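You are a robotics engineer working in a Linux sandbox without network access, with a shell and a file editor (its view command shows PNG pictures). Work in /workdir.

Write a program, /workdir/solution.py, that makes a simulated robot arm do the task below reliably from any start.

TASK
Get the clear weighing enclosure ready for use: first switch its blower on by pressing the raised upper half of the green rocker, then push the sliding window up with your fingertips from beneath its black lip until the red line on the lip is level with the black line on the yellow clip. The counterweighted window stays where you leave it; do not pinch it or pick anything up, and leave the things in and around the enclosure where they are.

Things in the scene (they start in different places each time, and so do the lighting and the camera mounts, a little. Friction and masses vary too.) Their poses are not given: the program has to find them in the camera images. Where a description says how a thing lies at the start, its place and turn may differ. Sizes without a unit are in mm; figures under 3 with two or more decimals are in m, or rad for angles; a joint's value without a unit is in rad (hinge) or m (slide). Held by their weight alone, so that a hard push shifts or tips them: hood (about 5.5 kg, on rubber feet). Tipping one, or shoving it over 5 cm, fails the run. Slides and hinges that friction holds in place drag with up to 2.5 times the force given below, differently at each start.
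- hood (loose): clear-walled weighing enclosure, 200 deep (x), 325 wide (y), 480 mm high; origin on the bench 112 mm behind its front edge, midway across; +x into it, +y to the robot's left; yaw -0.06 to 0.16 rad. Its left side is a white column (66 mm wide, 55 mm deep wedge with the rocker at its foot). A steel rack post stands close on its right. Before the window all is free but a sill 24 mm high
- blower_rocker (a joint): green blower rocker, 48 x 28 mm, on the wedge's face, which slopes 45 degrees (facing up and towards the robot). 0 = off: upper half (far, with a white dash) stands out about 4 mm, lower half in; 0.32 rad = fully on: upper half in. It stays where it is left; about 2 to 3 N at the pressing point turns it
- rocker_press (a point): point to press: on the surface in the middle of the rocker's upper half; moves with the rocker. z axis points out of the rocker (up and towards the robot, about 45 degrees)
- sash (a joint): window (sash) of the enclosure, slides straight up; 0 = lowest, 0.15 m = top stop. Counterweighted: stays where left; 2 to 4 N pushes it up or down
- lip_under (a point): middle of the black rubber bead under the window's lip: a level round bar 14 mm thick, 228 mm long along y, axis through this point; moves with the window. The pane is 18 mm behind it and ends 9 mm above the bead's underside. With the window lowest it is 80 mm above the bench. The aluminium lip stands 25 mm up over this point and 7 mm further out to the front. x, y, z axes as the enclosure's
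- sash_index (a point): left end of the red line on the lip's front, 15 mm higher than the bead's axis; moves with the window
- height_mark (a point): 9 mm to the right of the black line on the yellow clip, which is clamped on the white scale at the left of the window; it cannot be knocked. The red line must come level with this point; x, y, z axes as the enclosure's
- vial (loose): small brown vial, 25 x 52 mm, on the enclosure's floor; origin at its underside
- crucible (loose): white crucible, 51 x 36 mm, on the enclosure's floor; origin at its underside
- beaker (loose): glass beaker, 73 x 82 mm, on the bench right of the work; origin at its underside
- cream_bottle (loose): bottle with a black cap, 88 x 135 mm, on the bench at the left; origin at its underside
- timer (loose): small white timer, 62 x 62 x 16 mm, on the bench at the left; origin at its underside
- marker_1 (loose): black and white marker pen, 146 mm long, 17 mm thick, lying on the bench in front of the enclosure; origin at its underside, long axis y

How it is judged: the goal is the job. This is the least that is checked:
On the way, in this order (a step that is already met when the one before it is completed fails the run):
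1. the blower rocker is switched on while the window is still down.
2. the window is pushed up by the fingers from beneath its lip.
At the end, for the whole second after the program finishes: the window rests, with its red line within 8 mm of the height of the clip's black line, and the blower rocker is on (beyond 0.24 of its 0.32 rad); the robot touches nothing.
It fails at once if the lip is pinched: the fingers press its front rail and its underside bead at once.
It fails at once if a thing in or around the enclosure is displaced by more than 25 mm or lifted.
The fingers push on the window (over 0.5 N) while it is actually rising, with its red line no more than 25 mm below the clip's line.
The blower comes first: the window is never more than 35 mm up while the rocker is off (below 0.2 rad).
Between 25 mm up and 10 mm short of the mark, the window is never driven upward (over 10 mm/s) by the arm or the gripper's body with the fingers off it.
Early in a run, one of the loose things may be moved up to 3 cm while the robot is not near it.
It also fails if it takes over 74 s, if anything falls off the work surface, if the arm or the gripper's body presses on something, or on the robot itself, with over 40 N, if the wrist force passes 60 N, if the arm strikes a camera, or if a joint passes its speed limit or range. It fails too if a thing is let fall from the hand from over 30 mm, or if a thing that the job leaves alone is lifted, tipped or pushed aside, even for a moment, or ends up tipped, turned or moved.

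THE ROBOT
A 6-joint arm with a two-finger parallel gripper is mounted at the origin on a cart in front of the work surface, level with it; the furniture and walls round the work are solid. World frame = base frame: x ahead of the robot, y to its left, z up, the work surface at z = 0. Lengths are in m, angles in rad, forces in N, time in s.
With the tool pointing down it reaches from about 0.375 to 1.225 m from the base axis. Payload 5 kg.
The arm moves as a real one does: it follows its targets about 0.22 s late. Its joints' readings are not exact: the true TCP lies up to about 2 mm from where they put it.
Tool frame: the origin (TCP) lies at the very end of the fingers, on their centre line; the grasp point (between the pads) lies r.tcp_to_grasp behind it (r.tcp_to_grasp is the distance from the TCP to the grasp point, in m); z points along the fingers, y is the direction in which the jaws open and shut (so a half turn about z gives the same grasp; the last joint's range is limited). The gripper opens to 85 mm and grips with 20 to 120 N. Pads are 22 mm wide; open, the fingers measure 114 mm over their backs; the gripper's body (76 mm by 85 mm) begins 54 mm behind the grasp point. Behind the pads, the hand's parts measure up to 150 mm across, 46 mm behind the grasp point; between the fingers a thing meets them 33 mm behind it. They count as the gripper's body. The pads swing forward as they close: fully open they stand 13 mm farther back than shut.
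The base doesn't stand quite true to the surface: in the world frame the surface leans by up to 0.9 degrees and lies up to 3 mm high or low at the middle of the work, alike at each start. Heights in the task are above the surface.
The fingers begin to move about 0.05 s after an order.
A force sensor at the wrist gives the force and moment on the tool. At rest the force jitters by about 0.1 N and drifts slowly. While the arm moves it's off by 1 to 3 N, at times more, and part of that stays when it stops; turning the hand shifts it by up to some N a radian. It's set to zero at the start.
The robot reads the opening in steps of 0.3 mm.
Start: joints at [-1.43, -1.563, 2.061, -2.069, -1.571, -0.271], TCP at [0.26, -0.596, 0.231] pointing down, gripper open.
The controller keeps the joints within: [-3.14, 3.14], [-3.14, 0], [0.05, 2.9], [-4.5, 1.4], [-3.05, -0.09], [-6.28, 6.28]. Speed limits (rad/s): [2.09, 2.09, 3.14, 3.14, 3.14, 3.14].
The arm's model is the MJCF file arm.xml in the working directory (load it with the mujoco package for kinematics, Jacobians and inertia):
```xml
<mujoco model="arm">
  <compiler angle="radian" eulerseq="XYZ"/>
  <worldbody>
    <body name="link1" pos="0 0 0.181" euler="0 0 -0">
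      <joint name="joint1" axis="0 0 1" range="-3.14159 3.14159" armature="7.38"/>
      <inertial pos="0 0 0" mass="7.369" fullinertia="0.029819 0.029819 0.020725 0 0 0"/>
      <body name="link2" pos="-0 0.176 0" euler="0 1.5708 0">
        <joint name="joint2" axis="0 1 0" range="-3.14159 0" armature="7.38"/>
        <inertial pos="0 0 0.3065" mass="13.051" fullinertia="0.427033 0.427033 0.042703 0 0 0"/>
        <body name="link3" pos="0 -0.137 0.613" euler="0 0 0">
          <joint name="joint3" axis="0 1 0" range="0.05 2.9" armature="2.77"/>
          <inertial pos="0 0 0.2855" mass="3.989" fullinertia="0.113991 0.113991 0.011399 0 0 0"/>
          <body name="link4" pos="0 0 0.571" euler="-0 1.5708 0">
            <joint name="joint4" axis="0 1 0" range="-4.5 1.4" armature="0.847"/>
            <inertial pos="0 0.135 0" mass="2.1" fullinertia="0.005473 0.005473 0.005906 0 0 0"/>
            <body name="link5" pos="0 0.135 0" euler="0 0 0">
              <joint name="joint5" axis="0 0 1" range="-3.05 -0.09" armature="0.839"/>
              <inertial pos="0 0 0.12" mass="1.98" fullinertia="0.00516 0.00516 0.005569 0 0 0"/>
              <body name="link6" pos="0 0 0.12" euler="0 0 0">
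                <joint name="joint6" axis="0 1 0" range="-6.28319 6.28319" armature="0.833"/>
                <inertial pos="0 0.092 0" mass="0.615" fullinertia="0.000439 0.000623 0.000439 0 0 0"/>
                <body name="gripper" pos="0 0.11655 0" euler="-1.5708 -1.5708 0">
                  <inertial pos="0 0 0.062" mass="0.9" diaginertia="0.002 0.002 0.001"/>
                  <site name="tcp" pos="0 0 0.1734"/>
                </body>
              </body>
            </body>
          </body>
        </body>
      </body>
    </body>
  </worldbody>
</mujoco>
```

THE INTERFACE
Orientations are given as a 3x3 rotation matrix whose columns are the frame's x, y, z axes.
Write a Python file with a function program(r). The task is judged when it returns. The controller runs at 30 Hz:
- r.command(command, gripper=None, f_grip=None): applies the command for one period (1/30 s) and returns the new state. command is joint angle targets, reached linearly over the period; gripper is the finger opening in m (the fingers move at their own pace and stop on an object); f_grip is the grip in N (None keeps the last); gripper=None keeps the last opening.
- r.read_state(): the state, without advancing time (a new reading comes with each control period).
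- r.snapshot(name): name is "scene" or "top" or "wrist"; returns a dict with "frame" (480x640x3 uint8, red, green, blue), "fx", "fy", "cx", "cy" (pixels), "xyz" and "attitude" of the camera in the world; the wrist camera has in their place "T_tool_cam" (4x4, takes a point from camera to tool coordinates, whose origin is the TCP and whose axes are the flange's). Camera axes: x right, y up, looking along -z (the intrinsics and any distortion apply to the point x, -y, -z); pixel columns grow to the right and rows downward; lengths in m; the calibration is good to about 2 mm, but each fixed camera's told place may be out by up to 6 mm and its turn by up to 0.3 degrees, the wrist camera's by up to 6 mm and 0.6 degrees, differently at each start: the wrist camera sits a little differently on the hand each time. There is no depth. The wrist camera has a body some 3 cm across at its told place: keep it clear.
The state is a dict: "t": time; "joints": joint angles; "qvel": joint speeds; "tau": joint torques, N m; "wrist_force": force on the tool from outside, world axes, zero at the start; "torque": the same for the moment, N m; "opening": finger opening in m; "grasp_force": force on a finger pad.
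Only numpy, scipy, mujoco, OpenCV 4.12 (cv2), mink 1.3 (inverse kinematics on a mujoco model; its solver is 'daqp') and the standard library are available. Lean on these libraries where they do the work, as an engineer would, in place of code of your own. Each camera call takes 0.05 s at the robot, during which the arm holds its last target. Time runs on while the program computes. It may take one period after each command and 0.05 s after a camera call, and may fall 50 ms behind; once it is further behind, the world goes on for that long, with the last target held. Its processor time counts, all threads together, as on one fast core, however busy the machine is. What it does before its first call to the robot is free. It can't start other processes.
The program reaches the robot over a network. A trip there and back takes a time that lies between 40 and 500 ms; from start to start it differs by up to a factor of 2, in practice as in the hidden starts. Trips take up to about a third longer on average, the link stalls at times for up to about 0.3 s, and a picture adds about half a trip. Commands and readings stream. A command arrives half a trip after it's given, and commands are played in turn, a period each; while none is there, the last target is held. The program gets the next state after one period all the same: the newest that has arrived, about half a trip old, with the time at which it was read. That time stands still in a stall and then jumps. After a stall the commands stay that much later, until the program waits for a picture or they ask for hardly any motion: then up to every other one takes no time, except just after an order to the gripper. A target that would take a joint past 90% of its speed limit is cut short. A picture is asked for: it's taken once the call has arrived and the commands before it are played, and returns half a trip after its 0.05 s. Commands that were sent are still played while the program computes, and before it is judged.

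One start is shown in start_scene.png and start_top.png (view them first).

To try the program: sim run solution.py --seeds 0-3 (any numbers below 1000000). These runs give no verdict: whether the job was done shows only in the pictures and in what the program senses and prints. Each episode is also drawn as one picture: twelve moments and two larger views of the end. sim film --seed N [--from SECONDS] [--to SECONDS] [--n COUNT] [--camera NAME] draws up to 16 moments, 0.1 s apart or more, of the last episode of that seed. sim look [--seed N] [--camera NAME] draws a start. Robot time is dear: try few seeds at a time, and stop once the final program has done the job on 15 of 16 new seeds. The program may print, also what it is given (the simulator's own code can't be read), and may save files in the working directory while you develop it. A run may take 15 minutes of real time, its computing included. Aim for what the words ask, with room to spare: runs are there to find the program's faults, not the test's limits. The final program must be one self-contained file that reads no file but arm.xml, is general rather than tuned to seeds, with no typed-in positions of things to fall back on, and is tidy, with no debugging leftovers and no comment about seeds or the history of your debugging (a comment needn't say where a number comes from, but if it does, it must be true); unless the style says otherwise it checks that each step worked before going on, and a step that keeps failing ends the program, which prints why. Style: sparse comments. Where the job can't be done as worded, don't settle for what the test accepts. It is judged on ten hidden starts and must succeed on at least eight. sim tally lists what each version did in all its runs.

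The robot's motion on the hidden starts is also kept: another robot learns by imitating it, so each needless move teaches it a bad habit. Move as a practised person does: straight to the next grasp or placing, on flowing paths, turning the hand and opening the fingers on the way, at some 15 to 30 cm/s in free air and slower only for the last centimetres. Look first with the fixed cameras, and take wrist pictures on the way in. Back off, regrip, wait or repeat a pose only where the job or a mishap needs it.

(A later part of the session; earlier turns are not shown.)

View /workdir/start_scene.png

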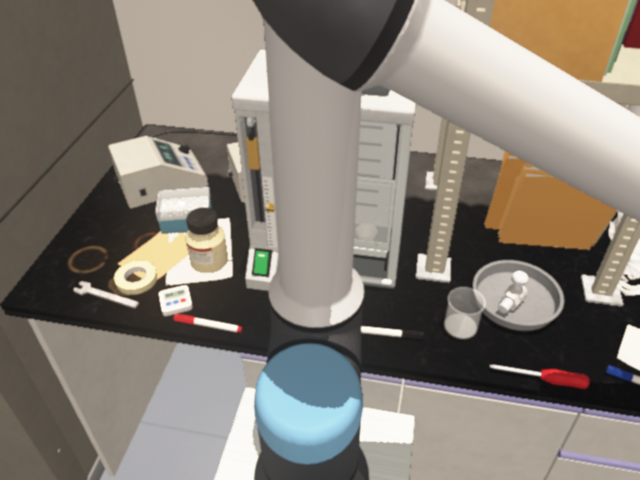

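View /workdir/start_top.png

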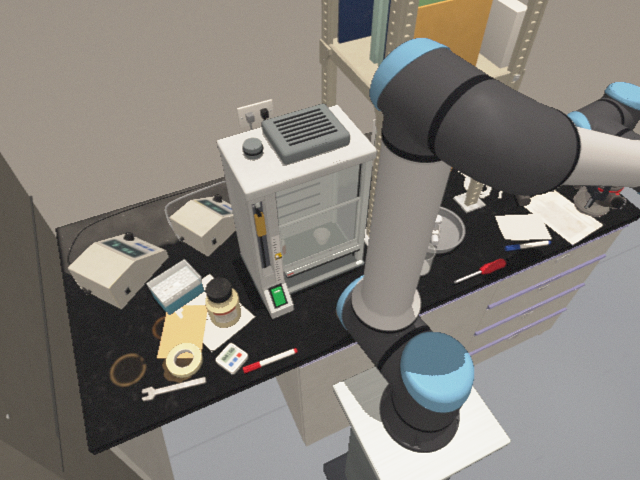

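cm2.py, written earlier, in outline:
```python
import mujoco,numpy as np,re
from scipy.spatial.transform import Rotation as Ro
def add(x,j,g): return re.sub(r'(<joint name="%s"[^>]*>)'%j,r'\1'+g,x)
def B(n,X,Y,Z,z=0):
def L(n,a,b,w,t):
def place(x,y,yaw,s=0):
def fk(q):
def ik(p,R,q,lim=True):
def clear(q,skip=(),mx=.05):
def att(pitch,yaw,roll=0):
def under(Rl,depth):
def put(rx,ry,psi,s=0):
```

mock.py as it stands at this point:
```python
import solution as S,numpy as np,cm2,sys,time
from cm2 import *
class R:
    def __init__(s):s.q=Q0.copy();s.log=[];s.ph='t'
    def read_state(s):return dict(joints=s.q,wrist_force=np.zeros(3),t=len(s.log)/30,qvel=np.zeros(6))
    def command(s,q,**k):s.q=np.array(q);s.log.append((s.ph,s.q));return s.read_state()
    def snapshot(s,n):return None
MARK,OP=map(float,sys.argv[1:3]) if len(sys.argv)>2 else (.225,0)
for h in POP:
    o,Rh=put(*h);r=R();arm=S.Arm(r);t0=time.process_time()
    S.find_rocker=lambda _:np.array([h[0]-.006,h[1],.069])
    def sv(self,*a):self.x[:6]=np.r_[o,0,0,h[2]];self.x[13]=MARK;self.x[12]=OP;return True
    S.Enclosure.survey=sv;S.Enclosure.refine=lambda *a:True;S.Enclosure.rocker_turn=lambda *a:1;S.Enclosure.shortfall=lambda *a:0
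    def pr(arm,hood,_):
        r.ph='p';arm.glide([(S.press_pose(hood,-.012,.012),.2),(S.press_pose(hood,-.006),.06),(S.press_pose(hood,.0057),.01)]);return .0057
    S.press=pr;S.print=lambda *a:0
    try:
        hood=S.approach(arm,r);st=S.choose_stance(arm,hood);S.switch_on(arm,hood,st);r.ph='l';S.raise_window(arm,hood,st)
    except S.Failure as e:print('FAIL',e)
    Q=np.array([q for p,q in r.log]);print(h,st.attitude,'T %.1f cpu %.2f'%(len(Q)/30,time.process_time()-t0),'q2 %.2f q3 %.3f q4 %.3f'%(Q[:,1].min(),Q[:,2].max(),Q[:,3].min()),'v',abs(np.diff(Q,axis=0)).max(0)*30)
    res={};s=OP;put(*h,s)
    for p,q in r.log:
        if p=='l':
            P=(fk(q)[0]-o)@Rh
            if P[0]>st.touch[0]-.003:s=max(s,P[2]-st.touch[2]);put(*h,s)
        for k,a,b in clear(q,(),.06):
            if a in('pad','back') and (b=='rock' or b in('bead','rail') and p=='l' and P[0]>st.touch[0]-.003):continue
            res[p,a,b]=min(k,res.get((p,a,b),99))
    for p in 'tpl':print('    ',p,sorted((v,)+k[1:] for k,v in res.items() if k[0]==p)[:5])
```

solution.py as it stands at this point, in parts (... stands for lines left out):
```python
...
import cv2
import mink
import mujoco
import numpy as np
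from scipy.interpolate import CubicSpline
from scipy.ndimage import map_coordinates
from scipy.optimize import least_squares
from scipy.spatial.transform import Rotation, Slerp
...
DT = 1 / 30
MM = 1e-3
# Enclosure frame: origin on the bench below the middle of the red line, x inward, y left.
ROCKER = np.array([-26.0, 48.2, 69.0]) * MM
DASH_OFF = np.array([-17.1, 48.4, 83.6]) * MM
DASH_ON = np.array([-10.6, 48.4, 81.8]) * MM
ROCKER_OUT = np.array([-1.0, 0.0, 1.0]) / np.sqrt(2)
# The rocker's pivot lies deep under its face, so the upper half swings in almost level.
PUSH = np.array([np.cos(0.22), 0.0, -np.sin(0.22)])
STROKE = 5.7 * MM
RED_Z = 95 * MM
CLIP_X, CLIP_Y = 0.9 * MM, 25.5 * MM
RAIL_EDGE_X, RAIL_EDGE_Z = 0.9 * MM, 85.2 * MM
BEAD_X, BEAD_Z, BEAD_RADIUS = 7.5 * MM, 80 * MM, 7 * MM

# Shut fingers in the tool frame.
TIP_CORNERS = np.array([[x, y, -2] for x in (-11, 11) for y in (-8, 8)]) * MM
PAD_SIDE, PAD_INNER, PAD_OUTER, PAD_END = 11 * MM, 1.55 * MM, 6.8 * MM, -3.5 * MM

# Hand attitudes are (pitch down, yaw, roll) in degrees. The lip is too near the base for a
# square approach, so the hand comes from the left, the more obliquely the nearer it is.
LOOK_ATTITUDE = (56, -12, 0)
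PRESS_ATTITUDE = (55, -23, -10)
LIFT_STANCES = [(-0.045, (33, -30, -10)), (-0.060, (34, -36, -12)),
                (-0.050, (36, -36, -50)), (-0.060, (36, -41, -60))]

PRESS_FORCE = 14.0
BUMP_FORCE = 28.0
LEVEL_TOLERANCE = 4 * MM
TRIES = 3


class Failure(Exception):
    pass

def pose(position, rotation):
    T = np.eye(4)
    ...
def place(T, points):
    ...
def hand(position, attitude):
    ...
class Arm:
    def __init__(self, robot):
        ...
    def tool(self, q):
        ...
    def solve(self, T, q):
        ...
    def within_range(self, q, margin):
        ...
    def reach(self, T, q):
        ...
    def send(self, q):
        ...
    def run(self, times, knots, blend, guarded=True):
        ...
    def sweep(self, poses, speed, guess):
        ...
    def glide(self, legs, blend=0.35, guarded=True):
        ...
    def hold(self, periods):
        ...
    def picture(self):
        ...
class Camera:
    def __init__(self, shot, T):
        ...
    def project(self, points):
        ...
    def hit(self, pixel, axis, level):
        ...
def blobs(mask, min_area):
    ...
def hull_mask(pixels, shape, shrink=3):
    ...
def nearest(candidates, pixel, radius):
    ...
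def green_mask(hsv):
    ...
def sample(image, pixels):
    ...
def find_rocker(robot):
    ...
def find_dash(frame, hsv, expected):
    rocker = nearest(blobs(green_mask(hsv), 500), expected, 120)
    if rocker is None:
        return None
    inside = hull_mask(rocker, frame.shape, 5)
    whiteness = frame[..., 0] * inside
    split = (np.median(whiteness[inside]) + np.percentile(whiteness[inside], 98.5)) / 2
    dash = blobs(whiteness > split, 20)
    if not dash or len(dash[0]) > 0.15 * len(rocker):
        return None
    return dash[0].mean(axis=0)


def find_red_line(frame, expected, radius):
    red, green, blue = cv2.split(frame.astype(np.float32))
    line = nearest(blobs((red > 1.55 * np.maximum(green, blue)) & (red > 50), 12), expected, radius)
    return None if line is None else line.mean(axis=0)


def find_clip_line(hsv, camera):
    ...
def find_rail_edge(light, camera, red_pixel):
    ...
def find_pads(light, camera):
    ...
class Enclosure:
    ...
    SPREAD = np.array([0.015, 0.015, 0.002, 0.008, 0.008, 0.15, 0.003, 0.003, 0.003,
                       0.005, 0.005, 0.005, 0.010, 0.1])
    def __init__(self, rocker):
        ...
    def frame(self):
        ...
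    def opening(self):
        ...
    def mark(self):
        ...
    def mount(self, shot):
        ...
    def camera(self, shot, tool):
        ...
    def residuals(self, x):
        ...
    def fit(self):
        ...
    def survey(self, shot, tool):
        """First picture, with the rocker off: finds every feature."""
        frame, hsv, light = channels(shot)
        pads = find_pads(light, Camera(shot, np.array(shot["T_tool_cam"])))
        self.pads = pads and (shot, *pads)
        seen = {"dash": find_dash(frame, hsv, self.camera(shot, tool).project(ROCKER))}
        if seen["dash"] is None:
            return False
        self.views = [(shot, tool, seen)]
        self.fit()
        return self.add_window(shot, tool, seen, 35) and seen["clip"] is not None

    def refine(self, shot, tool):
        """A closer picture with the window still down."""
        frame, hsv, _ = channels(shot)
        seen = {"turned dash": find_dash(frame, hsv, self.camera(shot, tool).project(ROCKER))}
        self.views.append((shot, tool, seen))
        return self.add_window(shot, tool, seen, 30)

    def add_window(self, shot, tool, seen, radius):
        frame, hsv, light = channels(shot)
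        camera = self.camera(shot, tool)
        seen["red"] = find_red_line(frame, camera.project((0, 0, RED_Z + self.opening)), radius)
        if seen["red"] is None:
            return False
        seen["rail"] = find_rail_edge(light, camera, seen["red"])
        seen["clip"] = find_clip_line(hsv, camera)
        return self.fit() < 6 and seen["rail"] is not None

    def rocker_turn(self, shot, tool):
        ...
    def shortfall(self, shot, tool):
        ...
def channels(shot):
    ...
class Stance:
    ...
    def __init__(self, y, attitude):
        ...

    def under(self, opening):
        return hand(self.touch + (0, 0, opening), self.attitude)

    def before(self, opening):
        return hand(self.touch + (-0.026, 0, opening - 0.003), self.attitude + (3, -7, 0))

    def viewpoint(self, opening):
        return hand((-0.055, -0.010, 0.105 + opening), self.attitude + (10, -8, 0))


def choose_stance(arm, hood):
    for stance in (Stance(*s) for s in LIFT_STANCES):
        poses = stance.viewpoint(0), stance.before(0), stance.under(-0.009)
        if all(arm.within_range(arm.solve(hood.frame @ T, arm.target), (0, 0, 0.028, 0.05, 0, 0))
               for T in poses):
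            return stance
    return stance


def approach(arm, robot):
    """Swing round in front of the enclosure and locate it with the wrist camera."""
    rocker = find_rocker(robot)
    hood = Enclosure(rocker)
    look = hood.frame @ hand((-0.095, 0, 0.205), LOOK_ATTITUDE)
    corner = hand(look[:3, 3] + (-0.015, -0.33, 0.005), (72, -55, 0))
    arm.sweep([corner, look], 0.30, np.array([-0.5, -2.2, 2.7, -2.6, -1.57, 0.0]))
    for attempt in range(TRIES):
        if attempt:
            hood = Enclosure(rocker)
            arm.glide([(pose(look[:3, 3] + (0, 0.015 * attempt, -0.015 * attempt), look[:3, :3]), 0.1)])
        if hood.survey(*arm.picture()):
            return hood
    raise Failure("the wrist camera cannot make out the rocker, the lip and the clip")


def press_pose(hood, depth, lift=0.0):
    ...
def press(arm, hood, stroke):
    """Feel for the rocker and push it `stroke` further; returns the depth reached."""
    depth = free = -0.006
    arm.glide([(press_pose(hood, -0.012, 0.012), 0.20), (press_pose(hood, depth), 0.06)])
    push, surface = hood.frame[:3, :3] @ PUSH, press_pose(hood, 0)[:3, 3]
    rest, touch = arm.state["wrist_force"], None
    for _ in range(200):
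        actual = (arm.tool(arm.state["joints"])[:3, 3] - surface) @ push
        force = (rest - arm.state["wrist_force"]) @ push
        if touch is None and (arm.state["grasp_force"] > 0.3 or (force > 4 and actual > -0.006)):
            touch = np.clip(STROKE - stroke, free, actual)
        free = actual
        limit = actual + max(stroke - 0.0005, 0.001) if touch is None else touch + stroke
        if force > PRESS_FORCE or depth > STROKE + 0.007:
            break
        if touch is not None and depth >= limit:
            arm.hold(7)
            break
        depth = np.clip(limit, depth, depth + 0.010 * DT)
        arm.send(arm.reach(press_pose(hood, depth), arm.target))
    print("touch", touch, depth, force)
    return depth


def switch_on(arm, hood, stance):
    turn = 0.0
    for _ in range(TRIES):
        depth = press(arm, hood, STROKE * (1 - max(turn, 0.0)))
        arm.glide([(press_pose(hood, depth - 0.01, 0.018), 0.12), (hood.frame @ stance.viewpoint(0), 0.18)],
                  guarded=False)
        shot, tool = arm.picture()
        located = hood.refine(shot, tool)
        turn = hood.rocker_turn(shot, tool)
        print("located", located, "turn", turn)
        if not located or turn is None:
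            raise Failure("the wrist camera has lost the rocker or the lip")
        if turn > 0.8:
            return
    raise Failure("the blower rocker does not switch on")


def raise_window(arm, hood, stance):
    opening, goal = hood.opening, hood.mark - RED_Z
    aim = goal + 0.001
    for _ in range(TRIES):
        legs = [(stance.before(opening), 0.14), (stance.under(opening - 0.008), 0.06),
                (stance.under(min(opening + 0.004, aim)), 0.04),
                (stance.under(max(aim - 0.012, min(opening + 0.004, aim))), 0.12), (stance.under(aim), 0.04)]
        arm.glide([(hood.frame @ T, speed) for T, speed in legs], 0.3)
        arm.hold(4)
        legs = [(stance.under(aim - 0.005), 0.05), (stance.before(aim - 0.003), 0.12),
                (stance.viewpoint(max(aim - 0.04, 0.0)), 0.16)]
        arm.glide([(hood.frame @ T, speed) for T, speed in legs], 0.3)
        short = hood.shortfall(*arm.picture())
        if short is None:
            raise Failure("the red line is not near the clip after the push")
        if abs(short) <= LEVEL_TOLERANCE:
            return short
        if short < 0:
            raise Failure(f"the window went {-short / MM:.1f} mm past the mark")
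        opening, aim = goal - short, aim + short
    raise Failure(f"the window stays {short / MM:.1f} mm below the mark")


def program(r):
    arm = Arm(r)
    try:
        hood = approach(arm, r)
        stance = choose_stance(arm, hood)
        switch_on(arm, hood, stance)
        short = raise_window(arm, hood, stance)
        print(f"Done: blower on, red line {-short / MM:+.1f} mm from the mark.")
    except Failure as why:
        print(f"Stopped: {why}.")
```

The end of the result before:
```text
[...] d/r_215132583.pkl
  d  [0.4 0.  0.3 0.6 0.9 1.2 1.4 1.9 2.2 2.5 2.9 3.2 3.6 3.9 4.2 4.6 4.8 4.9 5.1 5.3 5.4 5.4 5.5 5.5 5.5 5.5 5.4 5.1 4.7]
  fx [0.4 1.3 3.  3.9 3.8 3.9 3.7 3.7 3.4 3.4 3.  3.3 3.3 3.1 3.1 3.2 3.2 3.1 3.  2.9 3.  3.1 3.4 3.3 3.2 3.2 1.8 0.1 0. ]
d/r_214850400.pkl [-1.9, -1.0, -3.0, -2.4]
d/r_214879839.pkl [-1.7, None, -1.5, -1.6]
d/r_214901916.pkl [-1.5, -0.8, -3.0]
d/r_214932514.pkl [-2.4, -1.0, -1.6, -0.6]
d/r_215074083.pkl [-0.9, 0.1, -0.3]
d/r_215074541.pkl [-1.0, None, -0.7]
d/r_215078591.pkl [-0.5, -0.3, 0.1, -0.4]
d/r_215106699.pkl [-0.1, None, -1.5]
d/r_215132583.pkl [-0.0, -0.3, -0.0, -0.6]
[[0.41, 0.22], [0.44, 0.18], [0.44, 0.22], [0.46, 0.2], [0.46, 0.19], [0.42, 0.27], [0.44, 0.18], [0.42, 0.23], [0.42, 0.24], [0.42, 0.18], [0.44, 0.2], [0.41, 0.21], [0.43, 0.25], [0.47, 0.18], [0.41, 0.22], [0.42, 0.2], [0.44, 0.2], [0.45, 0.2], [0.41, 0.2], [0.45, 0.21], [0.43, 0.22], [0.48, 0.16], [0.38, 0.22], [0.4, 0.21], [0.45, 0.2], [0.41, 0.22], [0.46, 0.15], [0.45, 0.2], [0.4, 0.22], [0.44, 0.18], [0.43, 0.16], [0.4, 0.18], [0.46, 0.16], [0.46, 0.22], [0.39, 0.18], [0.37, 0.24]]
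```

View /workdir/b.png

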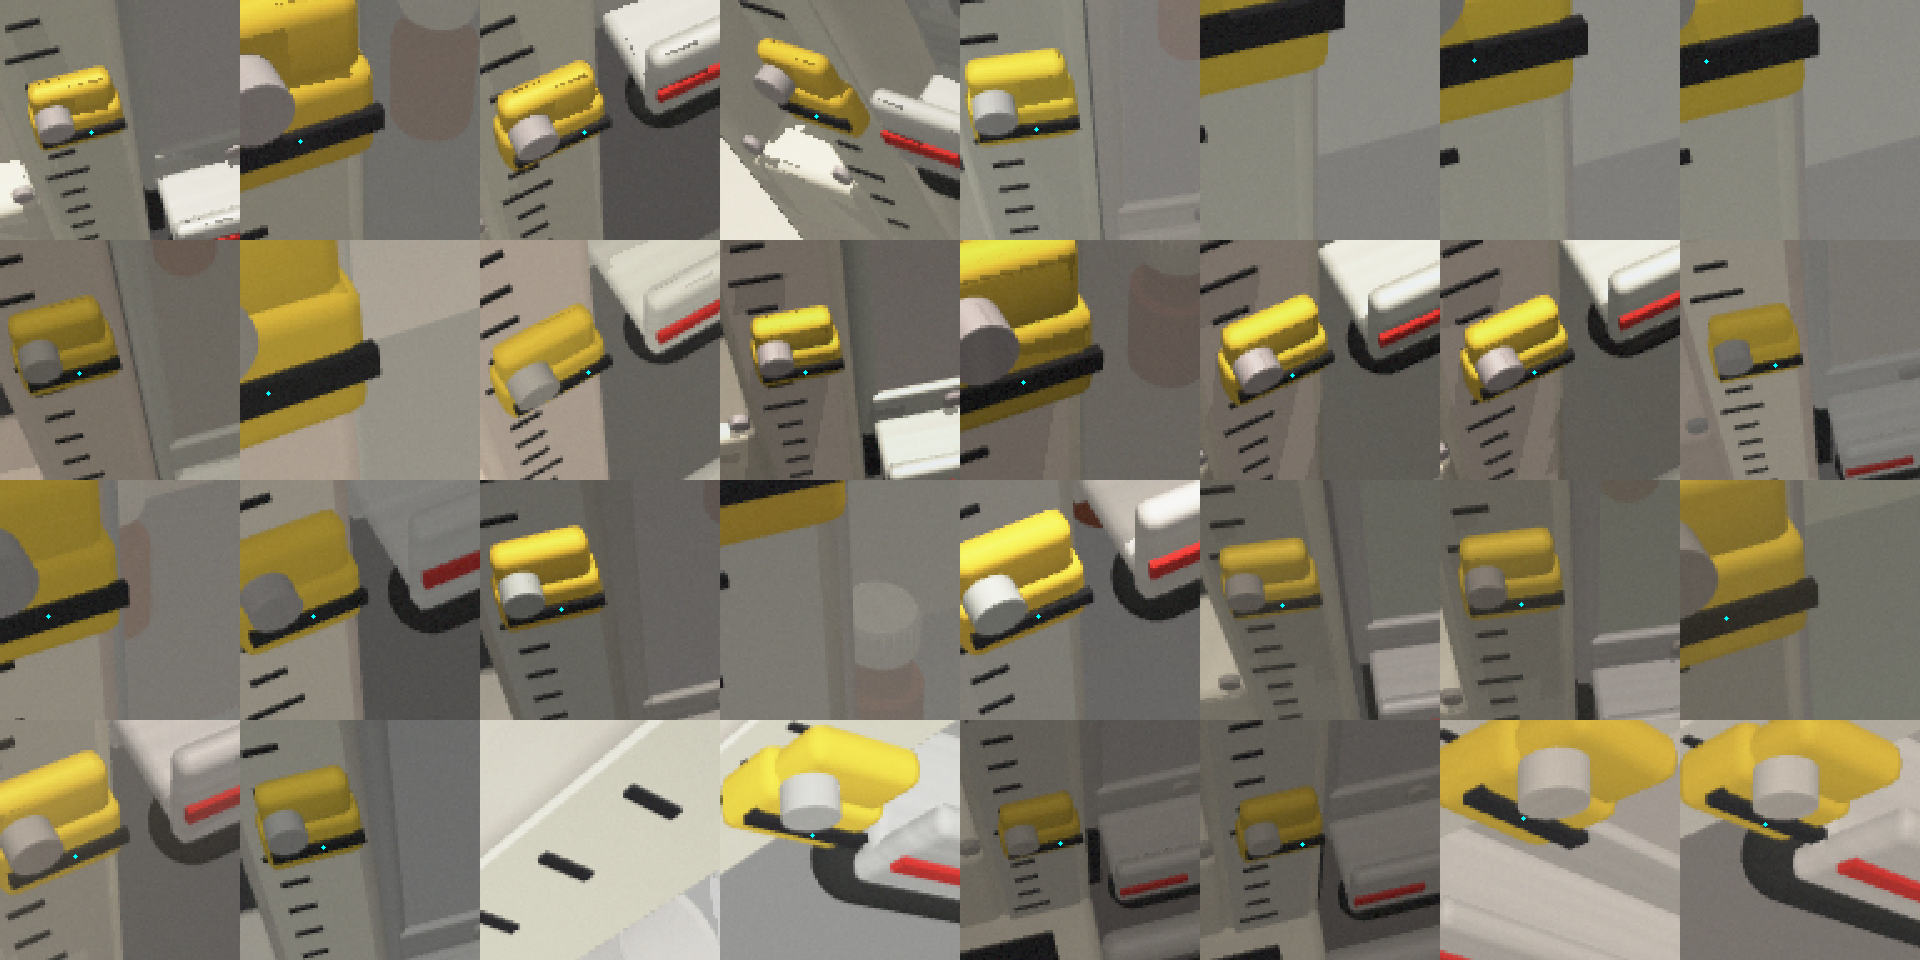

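```bash
cd /workdir; python - <<'E'
import re
s=open('solution.py').read()
s=s.replace("STROKE = 5.7 * MM","STROKE = 6.2 * MM").replace("BUMP_FORCE = 28.0","BUMP_FORCE = 35.0").replace("actual + max(stroke - 0.0005, 0.001)","actual + max(stroke - 0.001, 0.001)")
s=re.sub(r"\n *print\('pic'.*","",s);s=re.sub(r'\n *print\("(touch|located)".*',"",s)
a=s.index("    whiteness = frame");b=s.index("def find_red_line")
s=s[:a]+'''    red, green, _ = cv2.split(frame.astype(np.float32) + 1)
    whiteness = red / green
    lit = green > 0.8 * np.percentile(green[inside], 10)
    dash = blobs(inside & lit & (whiteness > (np.median(whiteness[inside]) + 1) / 2), 20)
    dash = nearest([d for d in dash if len(d) > 0.01 * len(rocker)], expected, 120)
    return None if dash is None else dash.mean(axis=0)


'''+s[b:]
s=s.replace("self.camera(shot, tool).project(ROCKER))}\n        if","self.camera(shot, tool).project(DASH_OFF))}\n        if")
a=s.index("    def refine(self");b=s.index("    def add_window")
s=s[:a]+'''    def refine(self, shot, tool):
        """Adds a closer picture with the window still down, unless it disagrees with the rest."""
        frame, hsv, _ = channels(shot)
        seen = {"turned dash": find_dash(frame, hsv, self.camera(shot, tool).project(DASH_ON))}
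        before = self.x
        self.views.append((shot, tool, seen))
        if not self.add_window(shot, tool, seen, 30):
            self.views.pop()
            self.x = before

'''+s[b:]
s=s.replace("located = hood.refine","hood.refine").replace('''if not located or turn is None:
            raise Failure("the wrist camera has lost the rocker or the lip")''','''if turn is None:
            raise Failure("the wrist camera has lost the rocker")''')
s=s.replace("    rocker = find_rocker(robot)\n    hood = Enclosure(rocker)\n","    rocker = find_rocker(arm.robot)\n    hood = Enclosure(rocker)\n").replace("def approach(arm, robot)","def approach(arm)").replace("approach(arm, r)","approach(arm)")
a=s.index("def raise_window");b=s.index("def program")
s=s[:a]+'''def push_up(arm, hood, stance, start, end):
    """Slip the fingertips under the lip at opening `start`, lift it to `end` and withdraw."""
    taken = min(start + 0.004, end)
    lift = [(stance.before(start), 0.15), (stance.under(start - 0.008), 0.06), (stance.under(taken), 0.04),
            (stance.under(max(end - 0.012, taken)), 0.12), (stance.under(end), 0.04)]
    leave = [(stance.under(end - 0.005), 0.05), (stance.before(end - 0.003), 0.12),
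             (stance.viewpoint(max(end - 0.04, 0.0)), 0.16)]
    arm.glide([(hood.frame @ T, speed) for T, speed in lift], 0.3)
    arm.hold(4)
    arm.glide([(hood.frame @ T, speed) for T, speed in leave], 0.3, guarded=False)


def raise_window(arm, hood, stance):
    goal = hood.mark - RED_Z
    opening, aim = hood.opening, goal + 0.001
    for _ in range(TRIES):
        push_up(arm, hood, stance, opening, aim)
        short = hood.shortfall(*arm.picture())
        if short is None:
            raise Failure("the red line is not near the clip after the push")
        if abs(short) <= LEVEL_TOLERANCE:
            return short
        if short < 0:
            raise Failure(f"the window went {-short / MM:.1f} mm past the mark")
        opening, aim = goal - short, min(aim + short, goal + 0.008)
    raise Failure(f"the window stays {short / MM:.1f} mm below the mark")


'''+s[b:]
s=s.replace("LEVEL_TOLERANCE = 4 * MM","LEVEL_TOLERANCE = 4.5 * MM")
s=s.replace('''    def viewpoint(self, opening):
        return hand((-0.055, -0.010, 0.105 + opening)''','''    def viewpoint(self, rise):
        return hand((-0.055, -0.010, 0.105 + rise)''')
s=s.replace("# Hand attitudes are (pitch down, yaw, roll) in degrees. The lip is too near the base for a\n# square approach, so the hand comes from the left, the more obliquely the nearer it is.","# Hand attitudes are (pitch down, yaw, roll) in degrees; a stance is (y on the lip, attitude).\n# The lip is too near the base for a square approach, so the hand comes from the left,\n# the more obliquely the nearer it is.")
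s=s.replace('''def choose_stance(arm, hood):
''','''def choose_stance(arm, hood):
    """The least oblique stance that leaves the elbow and the wrist room to spare."""
''')
open('solution.py','w').write(s)
E
sed -i 's/S.approach(arm,r)/S.approach(arm)/' mock.py
python - <<'E'
import solution as S,pickle,numpy as np,glob
from cm2 import fk
for f in sorted(glob.glob('d/r_*')):
    log,shots,H=pickle.load(open(f,'rb'))
    W=list({k:(c,S.pose(*fk(log[min(k,len(log)-1)][1]['joints']))) for n,c,k in shots if n=='wrist'}.values())
    h=S.Enclosure(S.find_rocker(type('R',(),dict(snapshot=lambda s,n:shots[0][1]))()));ok=h.survey(*W[0]);o=[]
    for w in W[1:3]:
        if w[1][2,3]<.115 and len(h.views)<2 or w is W[1]:h.refine(*w);o.append((len(h.views),round(h.rocker_turn(*w),2)))
    print(f,ok,h.pads is not None,o)
g=[round(s['grasp_force'],1) for q,s in log];print(g[-130:-40])
E
cat solution.py
```

```text
d/r_214600783.pkl True True [(2, np.float64(0.52))]
d/r_214703488.pkl True True []
d/r_214751535.pkl True True [(2, np.float64(1.02))]
d/r_214798166.pkl True True [(2, np.float64(1.02))]
d/r_214850400.pkl True True [(2, np.float64(1.02))]
d/r_214879839.pkl True True [(2, np.float64(0.98))]
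d/r_214901916.pkl True True [(2, np.float64(0.97))]
d/r_214932514.pkl True True [(2, np.float64(1.06))]
d/r_215074083.pkl True True [(2, np.float64(0.98))]
d/r_215074541.pkl True True [(2, np.float64(0.97))]
d/r_215078591.pkl True True [(2, np.float64(-0.0))]
d/r_215106699.pkl True True [(2, np.float64(0.81))]
d/r_215132583.pkl True True [(2, np.float64(-0.01))]
[0.0, 0.0, 0.0, 0.0, 0.0, 0.0, 0.0, 0.0, 0.0, 0.0, 0.0, 0.0, 0.0, 0.0, 0.0, 0.0, 0.0, 0.0, 0.0, 0.0, 0.0, 0.0, 0.0, 0.0, 0.0, 0.0, 0.0, 0.0, 0.0, 0.0, 0.0, 0.0, 0.0, 0.0, 0.0, 0.0, 0.0, 0.0, 0.0, 0.0, 0.0, 0.0, 0.0, 0.0, 0.0, 0.0, 0.0, 0.0, 0.0, 0.0, 0.0, 0.0, 0.0, 0.0, 0.0, 0.0, 0.0, 0.0, 0.0, 0.0, 0.0, 0.0, 0.0, 0.0, 0.0, 2.2, 1.7, 1.9, 2.1, 2.1, 2.2, 2.1, 2.0, 2.0, 1.9, 1.9, 1.8, 1.7, 1.7, 1.6, 1.5, 1.6, 1.5, 1.5, 1.5, 1.4, 1.4, 1.4, 1.4, 1.4]
"""Switch the enclosure's blower on, then push its window up to the clip's mark."""
import cv2
import mink
import mujoco
import numpy as np
from scipy.interpolate import CubicSpline
from scipy.ndimage import map_coordinates
from scipy.optimize import least_squares
from scipy.spatial.transform import Rotation, Slerp

cv2.setNumThreads(1)
DT = 1 / 30
MM = 1e-3

# Enclosure frame: origin on the bench below the middle of the red line, x inward, y left.
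ROCKER = np.array([-26.0, 48.2, 69.0]) * MM
DASH_OFF = np.array([-17.1, 48.4, 83.6]) * MM
DASH_ON = np.array([-10.6, 48.4, 81.8]) * MM
ROCKER_OUT = np.array([-1.0, 0.0, 1.0]) / np.sqrt(2)
# The rocker's pivot lies deep under its face, so the upper half swings in almost level.
PUSH = np.array([np.cos(0.22), 0.0, -np.sin(0.22)])
STROKE = 6.2 * MM
RED_Z = 95 * MM
CLIP_X, CLIP_Y = 0.9 * MM, 25.5 * MM
RAIL_EDGE_X, RAIL_EDGE_Z = 0.9 * MM, 85.2 * MM
BEAD_X, BEAD_Z, BEAD_RADIUS = 7.5 * MM, 80 * MM, 7 * MM

# Shut fingers in the tool frame.
TIP_CORNERS = np.array([[x, y, -2] for x in (-11, 11) for y in (-8, 8)]) * MM
PAD_SIDE, PAD_INNER, PAD_OUTER, PAD_END = 11 * MM, 1.55 * MM, 6.8 * MM, -3.5 * MM

# Hand attitudes are (pitch down, yaw, roll) in degrees; a stance is (y on the lip, attitude).
# The lip is too near the base for a square approach, so the hand comes from the left,
# the more obliquely the nearer it is.
LOOK_ATTITUDE = (56, -12, 0)
PRESS_ATTITUDE = (55, -23, -10)
LIFT_STANCES = [(-0.045, (33, -30, -10)), (-0.060, (34, -36, -12)),
                (-0.050, (36, -36, -50)), (-0.060, (36, -41, -60))]

PRESS_FORCE = 14.0
BUMP_FORCE = 35.0
LEVEL_TOLERANCE = 4.5 * MM
TRIES = 3


class Failure(Exception):
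    pass


def pose(position, rotation):
    T = np.eye(4)
    T[:3, :3], T[:3, 3] = rotation, position
    return T


def place(T, points):
    return np.asarray(points) @ T[:3, :3].T + T[:3, 3]


def hand(position, attitude):
    pitch, yaw, roll = attitude
    level = np.array([[0, 0, 1], [0, -1, 0], [1, 0, 0]])
    turn = Rotation.from_euler("ZYX", [yaw, pitch, roll], degrees=True)
    return pose(position, turn.as_matrix() @ level)


class Arm:
    def __init__(self, robot):
        self.robot = robot
        self.model = mujoco.MjModel.from_xml_path("arm.xml")
        self.config = mink.Configuration(self.model)
        self.task = mink.FrameTask("tcp", "site", position_cost=1.0, orientation_cost=0.3)
        self.state = robot.read_state()
        self.target = np.array(self.state["joints"])

    def tool(self, q):
        self.config.update(q)
        return self.config.get_transform_frame_to_world("tcp", "site").as_matrix()

    def solve(self, T, q):
        """Joint angles near q for the tool pose T, or None if out of reach."""
        self.config.update(q)
        self.task.set_target(mink.SE3.from_matrix(T))
        for _ in range(40):
            if np.linalg.norm(self.task.compute_error(self.config)) < 5e-5:
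                return self.config.q
            step = mink.solve_ik(self.config, [self.task], 1.0, "daqp", 1e-7, limits=[])
            self.config.integrate_inplace(step * min(1.0, 0.4 / abs(step).max()), 1.0)
        return None

    def within_range(self, q, margin):
        low, high = self.model.jnt_range.T
        return q is not None and np.all(q > low + margin) and np.all(q < high - margin)

    def reach(self, T, q):
        q = self.solve(T, q)
        if not self.within_range(q, 0.008):
            raise Failure(f"cannot reach {T[:3, 3].round(3)}")
        return q

    def send(self, q):
        self.target = q
        self.state = self.robot.command(q, gripper=0.0, f_grip=40)

    def run(self, times, knots, blend, guarded=True):
        """Follow timed joint knots, with the corners and both ends rounded over `blend` s."""
        n = max(3, round(blend / DT))
        t = np.arange(-n, times[-1] / DT + n + 1) * DT
        window = np.hanning(n + 2)[1:-1]
        path = np.column_stack([np.convolve(np.interp(t, times, joint), window / window.sum(), "valid")
                                for joint in np.transpose(knots)])[1:]
        for i, q in enumerate(path):
            self.send(q)
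            if guarded and np.linalg.norm(self.state["wrist_force"]) > BUMP_FORCE:
                for q in path[max(0, i - 40):i][::-1]:
                    self.send(q)
                raise Failure("the hand met something unexpected")

    def sweep(self, poses, speed, guess):
        """Swing through the tool poses on a joint spline."""
        knots = [self.target] + [self.reach(T, guess) for T in poses]
        s = np.r_[0, np.cumsum(np.linalg.norm(np.diff(knots, axis=0), axis=1))]
        knots = CubicSpline(s, knots, bc_type="natural")(np.linspace(0, s[-1], 50))
        tips = [self.tool(q)[:3, 3] for q in knots]
        steps = np.maximum(np.linalg.norm(np.diff(tips, axis=0), axis=1) / speed,
                           abs(np.diff(knots, axis=0)).max(axis=1) / 1.2)
        self.run(np.r_[0, np.cumsum(steps)], knots, 0.7)

    def glide(self, legs, blend=0.35, guarded=True):
        """Move along straight legs, given as (tool pose, speed), without stopping between."""
        times, knots, A = [0.0], [self.target], self.tool(self.target)
        for B, speed in legs:
            length = np.linalg.norm(B[:3, 3] - A[:3, 3])
            turn = Slerp([0, 1], Rotation.from_matrix([A[:3, :3], B[:3, :3]]))
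            n = int(length / 0.015) + 1
            for s in np.arange(1, n + 1) / n:
                T = pose(A[:3, 3] + s * (B[:3, 3] - A[:3, 3]), turn(s).as_matrix())
                q = self.reach(T, knots[-1])
                times.append(times[-1] + max(length / n / speed, abs(q - knots[-1]).max() / 1.1, 1e-3))
                knots.append(q)
            A = B
        self.run(np.array(times), knots, blend, guarded)

    def hold(self, periods):
        for _ in range(periods):
            self.send(self.target)

    def picture(self):
        """A wrist picture taken once the arm has caught up, and the tool pose that goes with it."""
        self.hold(11)
        for _ in range(TRIES):
            shot = self.robot.snapshot("wrist")
            self.state = self.robot.read_state()
            tool = self.tool(self.state["joints"])
            if np.linalg.norm(tool[:3, 3] - self.tool(self.target)[:3, 3]) < 0.8 * MM:
                break
        return shot, tool


class Camera:
    def __init__(self, shot, T):
        self.T = T
        self.focal = np.array([shot["fx"], -shot["fy"]])
        self.centre = np.array([shot["cx"], shot["cy"]])

    def project(self, points):
        p = (np.asarray(points) - self.T[:3, 3]) @ self.T[:3, :3]
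        return self.centre + self.focal * p[..., :2] / -p[..., 2:]

    def hit(self, pixel, axis, level):
        """Where the pixel's ray meets the plane on which coordinate `axis` equals `level`."""
        ray = self.T[:3, :3] @ np.r_[(pixel - self.centre) / self.focal, -1]
        return self.T[:3, 3] + ray * (level - self.T[axis, 3]) / ray[axis]


def blobs(mask, min_area):
    """Pixel lists (column, row) of the mask's components, largest first."""
    _, labels, stats, _ = cv2.connectedComponentsWithStats(mask.astype(np.uint8))
    found = []
    for i in 1 + np.argsort(-stats[1:, 4]):
        x, y, w, h, area = stats[i]
        if area >= min_area:
            found.append(np.argwhere(labels[y:y + h, x:x + w] == i)[:, ::-1] + (x, y))
    return found


def hull_mask(pixels, shape, shrink=3):
    mask = cv2.fillConvexPoly(np.zeros(shape[:2], np.uint8), cv2.convexHull(pixels.astype(np.int32)), 1)
    return cv2.erode(mask, np.ones((shrink, shrink), np.uint8)) > 0


def nearest(candidates, pixel, radius):
    gaps = [np.linalg.norm(c.mean(axis=0) - pixel) for c in candidates]
    return candidates[np.argmin(gaps)] if gaps and min(gaps) < radius else None


def green_mask(hsv):
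    return cv2.inRange(hsv, (50, 75, 40), (82, 255, 255))


def sample(image, pixels):
    return map_coordinates(image, [pixels[..., 1], pixels[..., 0]], order=1, mode="nearest")


def find_rocker(robot):
    """Rough place of the rocker from a fixed camera: the green patch of the rocker's size."""
    for name in ("top", "scene", "top"):
        shot = robot.snapshot(name)
        camera = Camera(shot, pose(shot["xyz"], shot["attitude"]))
        for patch in blobs(green_mask(cv2.cvtColor(shot["frame"], cv2.COLOR_RGB2HSV)), 60):
            point = camera.hit(patch.mean(axis=0), 2, ROCKER[2])
            area = len(patch) * (np.linalg.norm(point - camera.T[:3, 3]) / shot["fx"]) ** 2
            if 0.4 < area / (0.048 * 0.028) < 1.6 and np.linalg.norm(point[:2]) < 0.9:
                return point
    raise Failure("the green rocker is not in the fixed cameras' view")


def find_dash(frame, hsv, expected):
    rocker = nearest(blobs(green_mask(hsv), 500), expected, 120)
    if rocker is None:
        return None
    inside = hull_mask(rocker, frame.shape, 5)
    red, green, _ = cv2.split(frame.astype(np.float32) + 1)
    whiteness = red / green
    lit = green > 0.8 * np.percentile(green[inside], 10)
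    dash = blobs(inside & lit & (whiteness > (np.median(whiteness[inside]) + 1) / 2), 20)
    dash = nearest([d for d in dash if len(d) > 0.01 * len(rocker)], expected, 120)
    return None if dash is None else dash.mean(axis=0)


def find_red_line(frame, expected, radius):
    red, green, blue = cv2.split(frame.astype(np.float32))
    line = nearest(blobs((red > 1.55 * np.maximum(green, blue)) & (red > 50), 12), expected, radius)
    return None if line is None else line.mean(axis=0)


def find_clip_line(hsv, camera):
    yellow = cv2.inRange(hsv, (19, 110, 60), (35, 255, 255))
    parts = []
    for part in blobs(yellow, 25):
        _, y, z = camera.hit(part.mean(axis=0), 0, 0.0)
        if abs(y - CLIP_Y) < 0.016 and RED_Z < z < RED_Z + 0.18:
            parts.append(part)
    if not parts:
        return None
    clip = np.vstack(parts)
    inside = hull_mask(clip, hsv.shape, 1)
    around = cv2.dilate(inside.astype(np.uint8), np.ones((9, 9), np.uint8)) > 0
    value = hsv[..., 2]
    black, bright = np.percentile(value[around], 2), np.median(value[clip[:, 1], clip[:, 0]])
    dark = (value < black + 0.3 * (bright - black)) & (yellow == 0) & around
    marks = blobs(dark, 12)
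    overlap = [np.count_nonzero(inside[m[:, 1], m[:, 0]]) for m in marks]
    if not marks or max(overlap) < 3:
        return None
    line = marks[np.argmax(overlap)]
    return line.mean(axis=0) if line.min() > 1 else None


def find_rail_edge(light, camera, red_pixel):
    """Two pixels on the line where the lip's bright rail meets its black bead."""
    red = camera.hit(red_pixel, 0, 0.0)
    near, far = np.meshgrid(np.arange(-3, 3.1, 0.25) * MM, np.arange(-30, 30.1, 0.5) * MM)
    s = np.linspace(0.05, 1, 24)
    x = RAIL_EDGE_X + near.reshape(-1, 1) * (1 - s) + far.reshape(-1, 1) * s
    lines = np.stack(np.broadcast_arrays(x, red[1] - 0.19 * s, red[2] - RED_Z + RAIL_EDGE_Z), axis=-1)
    pixels = camera.project(lines)
    down = camera.project(lines[0, 0] - (0, 0, MM)) - pixels[0, 0]
    down *= 1.5 / np.linalg.norm(down)
    seen = np.all((pixels > 2) & (pixels < np.array(light.shape[::-1]) - 3), axis=-1)
    contrast = np.clip(sample(light, pixels - down) - sample(light, pixels + down), -1.5, 1.5) * seen
    best = np.argmax(contrast.sum(axis=1))
    if np.count_nonzero(contrast[best] > 0.25) < 8:
        return None
    return pixels[best, seen[best]][[0, -1]]


def find_pads(light, camera):
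    """Tool points on the shut pads and their pixels, by shifting the camera to fit their edges."""
    edges = [((PAD_SIDE, side * y, z), (0, side * bright, 0))
             for side in (-1, 1) for y, bright in ((PAD_INNER, 1), (PAD_OUTER, -1))
             for z in np.linspace(-32, -7, 6) * MM]
    edges += [((PAD_SIDE, y, PAD_END), (0, 0, -2)) for y in np.array([-6, -5, -4, -3, 3, 4, 5, 6]) * MM]
    points, brighter = map(np.array, zip(*edges))
    shift = np.zeros(3)
    for step, n, width in ((1.0, 7, 0.8), (0.25, 4, 0.4)):
        grid = shift + np.mgrid[-n:n + 1, -n:n + 1, -n:n + 1].reshape(3, -1).T * step * MM
        moved = points - grid[:, None]
        contrast = (sample(light, camera.project(moved + brighter * width * MM))
                    - sample(light, camera.project(moved - brighter * width * MM)))
        contrast[:, -8:] = abs(contrast[:, -8:])
        score = np.minimum(contrast, 1.5).mean(axis=1)
        shift = grid[np.argmax(score)]
    if score.max() < 0.3:
        return None
    corners = np.array([[PAD_SIDE, y, z] for y in (-PAD_OUTER, PAD_OUTER) for z in (PAD_END, -0.03)])
    return corners, camera.project(corners - shift)


class Enclosure:
    """Fits the enclosure's pose and the wrist camera's mounting to all wrist pictures so far."""

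    # Enclosure position and turn, camera shift and turn, window's first opening, clip line's height.
    SPREAD = np.array([0.015, 0.015, 0.002, 0.008, 0.008, 0.15, 0.003, 0.003, 0.003,
                       0.005, 0.005, 0.005, 0.010, 0.1])

    def __init__(self, rocker):
        self.prior = np.r_[(rocker - ROCKER)[:2], np.zeros(10), 0.008, RED_Z + 0.085]
        self.x = self.prior.copy()
        self.views = []
        self.pads = None

    @property
    def frame(self):
        return pose(self.x[:3], Rotation.from_rotvec(self.x[3:6]).as_matrix())

    @property
    def opening(self):
        return self.x[12]

    @property
    def mark(self):
        return self.x[13]

    def mount(self, shot):
        error = pose(self.x[6:9], Rotation.from_rotvec(self.x[9:12]).as_matrix())
        return np.array(shot["T_tool_cam"]) @ error

    def camera(self, shot, tool):
        return Camera(shot, np.linalg.inv(self.frame) @ tool @ self.mount(shot))

    def residuals(self, x):
        self.x = x
        out = [(x - self.prior) / self.SPREAD]
        if self.pads:
            shot, corners, pixels = self.pads
            out.append((Camera(shot, self.mount(shot)).project(corners) - pixels).ravel() / 1.5)
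        for shot, tool, seen in self.views:
            camera = self.camera(shot, tool)
            for name, point in (("dash", DASH_OFF), ("red", (0, 0, RED_Z + self.opening))):
                if seen.get(name) is not None:
                    out.append(camera.project(point) - seen[name])
            lines = {"rail": [(RAIL_EDGE_X, y, RAIL_EDGE_Z + self.opening) for y in (0, -0.1)],
                     "clip": [(CLIP_X, y, self.mark) for y in (0, -0.1)],
                     "turned dash": [DASH_OFF, DASH_ON]}
            for name, ends in lines.items():
                if seen.get(name) is not None:
                    a, b = camera.project(ends)
                    normal = np.array([a[1] - b[1], b[0] - a[0]]) / np.linalg.norm(b - a)
                    out.append(np.atleast_1d((seen[name] - a) @ normal) / 1.2)
        return np.concatenate(out)

    def fit(self):
        result = least_squares(self.residuals, self.x, x_scale=self.SPREAD, method="lm", ftol=1e-3)
        self.x = result.x
        return abs(result.fun).max()

    def survey(self, shot, tool):
        """First picture, with the rocker off: finds every feature."""
        frame, hsv, light = channels(shot)
        pads = find_pads(light, Camera(shot, np.array(shot["T_tool_cam"])))
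        self.pads = pads and (shot, *pads)
        seen = {"dash": find_dash(frame, hsv, self.camera(shot, tool).project(DASH_OFF))}
        if seen["dash"] is None:
            return False
        self.views = [(shot, tool, seen)]
        self.fit()
        return self.add_window(shot, tool, seen, 35) and seen["clip"] is not None

    def refine(self, shot, tool):
        """Adds a closer picture with the window still down, unless it disagrees with the rest."""
        frame, hsv, _ = channels(shot)
        seen = {"turned dash": find_dash(frame, hsv, self.camera(shot, tool).project(DASH_ON))}
        before = self.x
        self.views.append((shot, tool, seen))
        if not self.add_window(shot, tool, seen, 30):
            self.views.pop()
            self.x = before

    def add_window(self, shot, tool, seen, radius):
        frame, hsv, light = channels(shot)
        camera = self.camera(shot, tool)
        seen["red"] = find_red_line(frame, camera.project((0, 0, RED_Z + self.opening)), radius)
        if seen["red"] is None:
            return False
        seen["rail"] = find_rail_edge(light, camera, seen["red"])
        seen["clip"] = find_clip_line(hsv, camera)
        return self.fit() < 6 and seen["rail"] is not None

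    def rocker_turn(self, shot, tool):
        """How far the white dash has moved, from 0 (off) to 1 (on); None if it is not seen."""
        frame, hsv, _ = channels(shot)
        off, on = self.camera(shot, tool).project([DASH_OFF, DASH_ON])
        dash = find_dash(frame, hsv, off)
        return None if dash is None else (dash - off) @ (on - off) / np.sum((on - off) ** 2)

    def shortfall(self, shot, tool):
        """How far the red line is below the clip's line; None if it is not seen."""
        frame, hsv, _ = channels(shot)
        camera = self.camera(shot, tool)
        red = find_red_line(frame, camera.project((0, 0, self.mark)), 120)
        if red is None:
            return None
        clip = find_clip_line(hsv, camera)
        mark = self.mark if clip is None else camera.hit(clip, 0, CLIP_X)[2]
        return mark - camera.hit(red, 0, 0.0)[2]


def channels(shot):
    frame = np.ascontiguousarray(shot["frame"])
    grey = cv2.cvtColor(frame, cv2.COLOR_RGB2GRAY).astype(np.float32)
    return frame, cv2.cvtColor(frame, cv2.COLOR_RGB2HSV), np.log(cv2.GaussianBlur(grey, (0, 0), 0.7) + 15)


class Stance:
    """The hand's poses for pushing the window, in the enclosure frame."""

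    def __init__(self, y, attitude):
        self.y, self.attitude = y, np.array(attitude)
        R = hand(np.zeros(3), attitude)[:3, :3]
        along = R[:, 2] * (1, 0, 1) / np.hypot(R[0, 2], R[2, 2])
        up = np.array([-along[2], 0, along[0]])
        corners = TIP_CORNERS @ R.T
        top = corners[np.argmax(corners @ up)] * (1, 0, 1)
        # The pads' top edge touches the bead 8 mm from their end.
        self.touch = np.array([BEAD_X, y, BEAD_Z]) - BEAD_RADIUS * up + 8 * MM * along - top

    def under(self, opening):
        return hand(self.touch + (0, 0, opening), self.attitude)

    def before(self, opening):
        return hand(self.touch + (-0.026, 0, opening - 0.003), self.attitude + (3, -7, 0))

    def viewpoint(self, rise):
        return hand((-0.055, -0.010, 0.105 + rise), self.attitude + (10, -8, 0))


def choose_stance(arm, hood):
    """The least oblique stance that leaves the elbow and the wrist room to spare."""
    for stance in (Stance(*s) for s in LIFT_STANCES):
        poses = stance.viewpoint(0), stance.before(0), stance.under(-0.009)
        if all(arm.within_range(arm.solve(hood.frame @ T, arm.target), (0, 0, 0.028, 0.05, 0, 0))
               for T in poses):
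            return stance
    return stance


def approach(arm):
    """Swing round in front of the enclosure and locate it with the wrist camera."""
    rocker = find_rocker(arm.robot)
    hood = Enclosure(rocker)
    look = hood.frame @ hand((-0.095, 0, 0.205), LOOK_ATTITUDE)
    corner = hand(look[:3, 3] + (-0.015, -0.33, 0.005), (72, -55, 0))
    arm.sweep([corner, look], 0.30, np.array([-0.5, -2.2, 2.7, -2.6, -1.57, 0.0]))
    for attempt in range(TRIES):
        if attempt:
            hood = Enclosure(rocker)
            arm.glide([(pose(look[:3, 3] + (0, 0.015 * attempt, -0.015 * attempt), look[:3, :3]), 0.1)])
        if hood.survey(*arm.picture()):
            return hood
    raise Failure("the wrist camera cannot make out the rocker, the lip and the clip")


def press_pose(hood, depth, lift=0.0):
    """The leading fingertip corner `depth` along the push from the dash, and `lift` off the face."""
    corners = place(hand(np.zeros(3), PRESS_ATTITUDE), TIP_CORNERS)
    leading = corners[np.argmax(corners @ PUSH)]
    corner = DASH_OFF + (0.001, 0.003, 0.0013) + depth * PUSH + lift * ROCKER_OUT
    return hood.frame @ hand(corner - leading, PRESS_ATTITUDE)


def press(arm, hood, stroke):
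    """Feel for the rocker and push it `stroke` further; returns the depth reached."""
    depth = free = -0.006
    arm.glide([(press_pose(hood, -0.012, 0.012), 0.20), (press_pose(hood, depth), 0.06)])
    push, surface = hood.frame[:3, :3] @ PUSH, press_pose(hood, 0)[:3, 3]
    rest, touch = arm.state["wrist_force"], None
    for _ in range(200):
        actual = (arm.tool(arm.state["joints"])[:3, 3] - surface) @ push
        force = (rest - arm.state["wrist_force"]) @ push
        if touch is None and (arm.state["grasp_force"] > 0.3 or (force > 4 and actual > -0.006)):
            touch = np.clip(STROKE - stroke, free, actual)
        free = actual
        limit = actual + max(stroke - 0.001, 0.001) if touch is None else touch + stroke
        if force > PRESS_FORCE or depth > STROKE + 0.007:
            break
        if touch is not None and depth >= limit:
            arm.hold(7)
            break
        depth = np.clip(limit, depth, depth + 0.010 * DT)
        arm.send(arm.reach(press_pose(hood, depth), arm.target))
    return depth


def switch_on(arm, hood, stance):
    turn = 0.0
    for _ in range(TRIES):
        depth = press(arm, hood, STROKE * (1 - max(turn, 0.0)))
        arm.glide([(press_pose(hood, depth - 0.01, 0.018), 0.12), (hood.frame @ stance.viewpoint(0), 0.18)],
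                  guarded=False)
        shot, tool = arm.picture()
        hood.refine(shot, tool)
        turn = hood.rocker_turn(shot, tool)
        if turn is None:
            raise Failure("the wrist camera has lost the rocker")
        if turn > 0.8:
            return
    raise Failure("the blower rocker does not switch on")


def push_up(arm, hood, stance, start, end):
    """Slip the fingertips under the lip at opening `start`, lift it to `end` and withdraw."""
    taken = min(start + 0.004, end)
    lift = [(stance.before(start), 0.15), (stance.under(start - 0.008), 0.06), (stance.under(taken), 0.04),
            (stance.under(max(end - 0.012, taken)), 0.12), (stance.under(end), 0.04)]
    leave = [(stance.under(end - 0.005), 0.05), (stance.before(end - 0.003), 0.12),
             (stance.viewpoint(max(end - 0.04, 0.0)), 0.16)]
    arm.glide([(hood.frame @ T, speed) for T, speed in lift], 0.3)
    arm.hold(4)
    arm.glide([(hood.frame @ T, speed) for T, speed in leave], 0.3, guarded=False)


def raise_window(arm, hood, stance):
    goal = hood.mark - RED_Z
    opening, aim = hood.opening, goal + 0.001
    for _ in range(TRIES):
        push_up(arm, hood, stance, opening, aim)
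        short = hood.shortfall(*arm.picture())
        if short is None:
            raise Failure("the red line is not near the clip after the push")
        if abs(short) <= LEVEL_TOLERANCE:
            return short
        if short < 0:
            raise Failure(f"the window went {-short / MM:.1f} mm past the mark")
        opening, aim = goal - short, min(aim + short, goal + 0.008)
    raise Failure(f"the window stays {short / MM:.1f} mm below the mark")


def program(r):
    arm = Arm(r)
    try:
        hood = approach(arm)
        stance = choose_stance(arm, hood)
        switch_on(arm, hood, stance)
        short = raise_window(arm, hood, stance)
        print(f"Done: blower on, red line {-short / MM:+.1f} mm from the mark.")
    except Failure as why:
        print(f"Stopped: {why}.")
```

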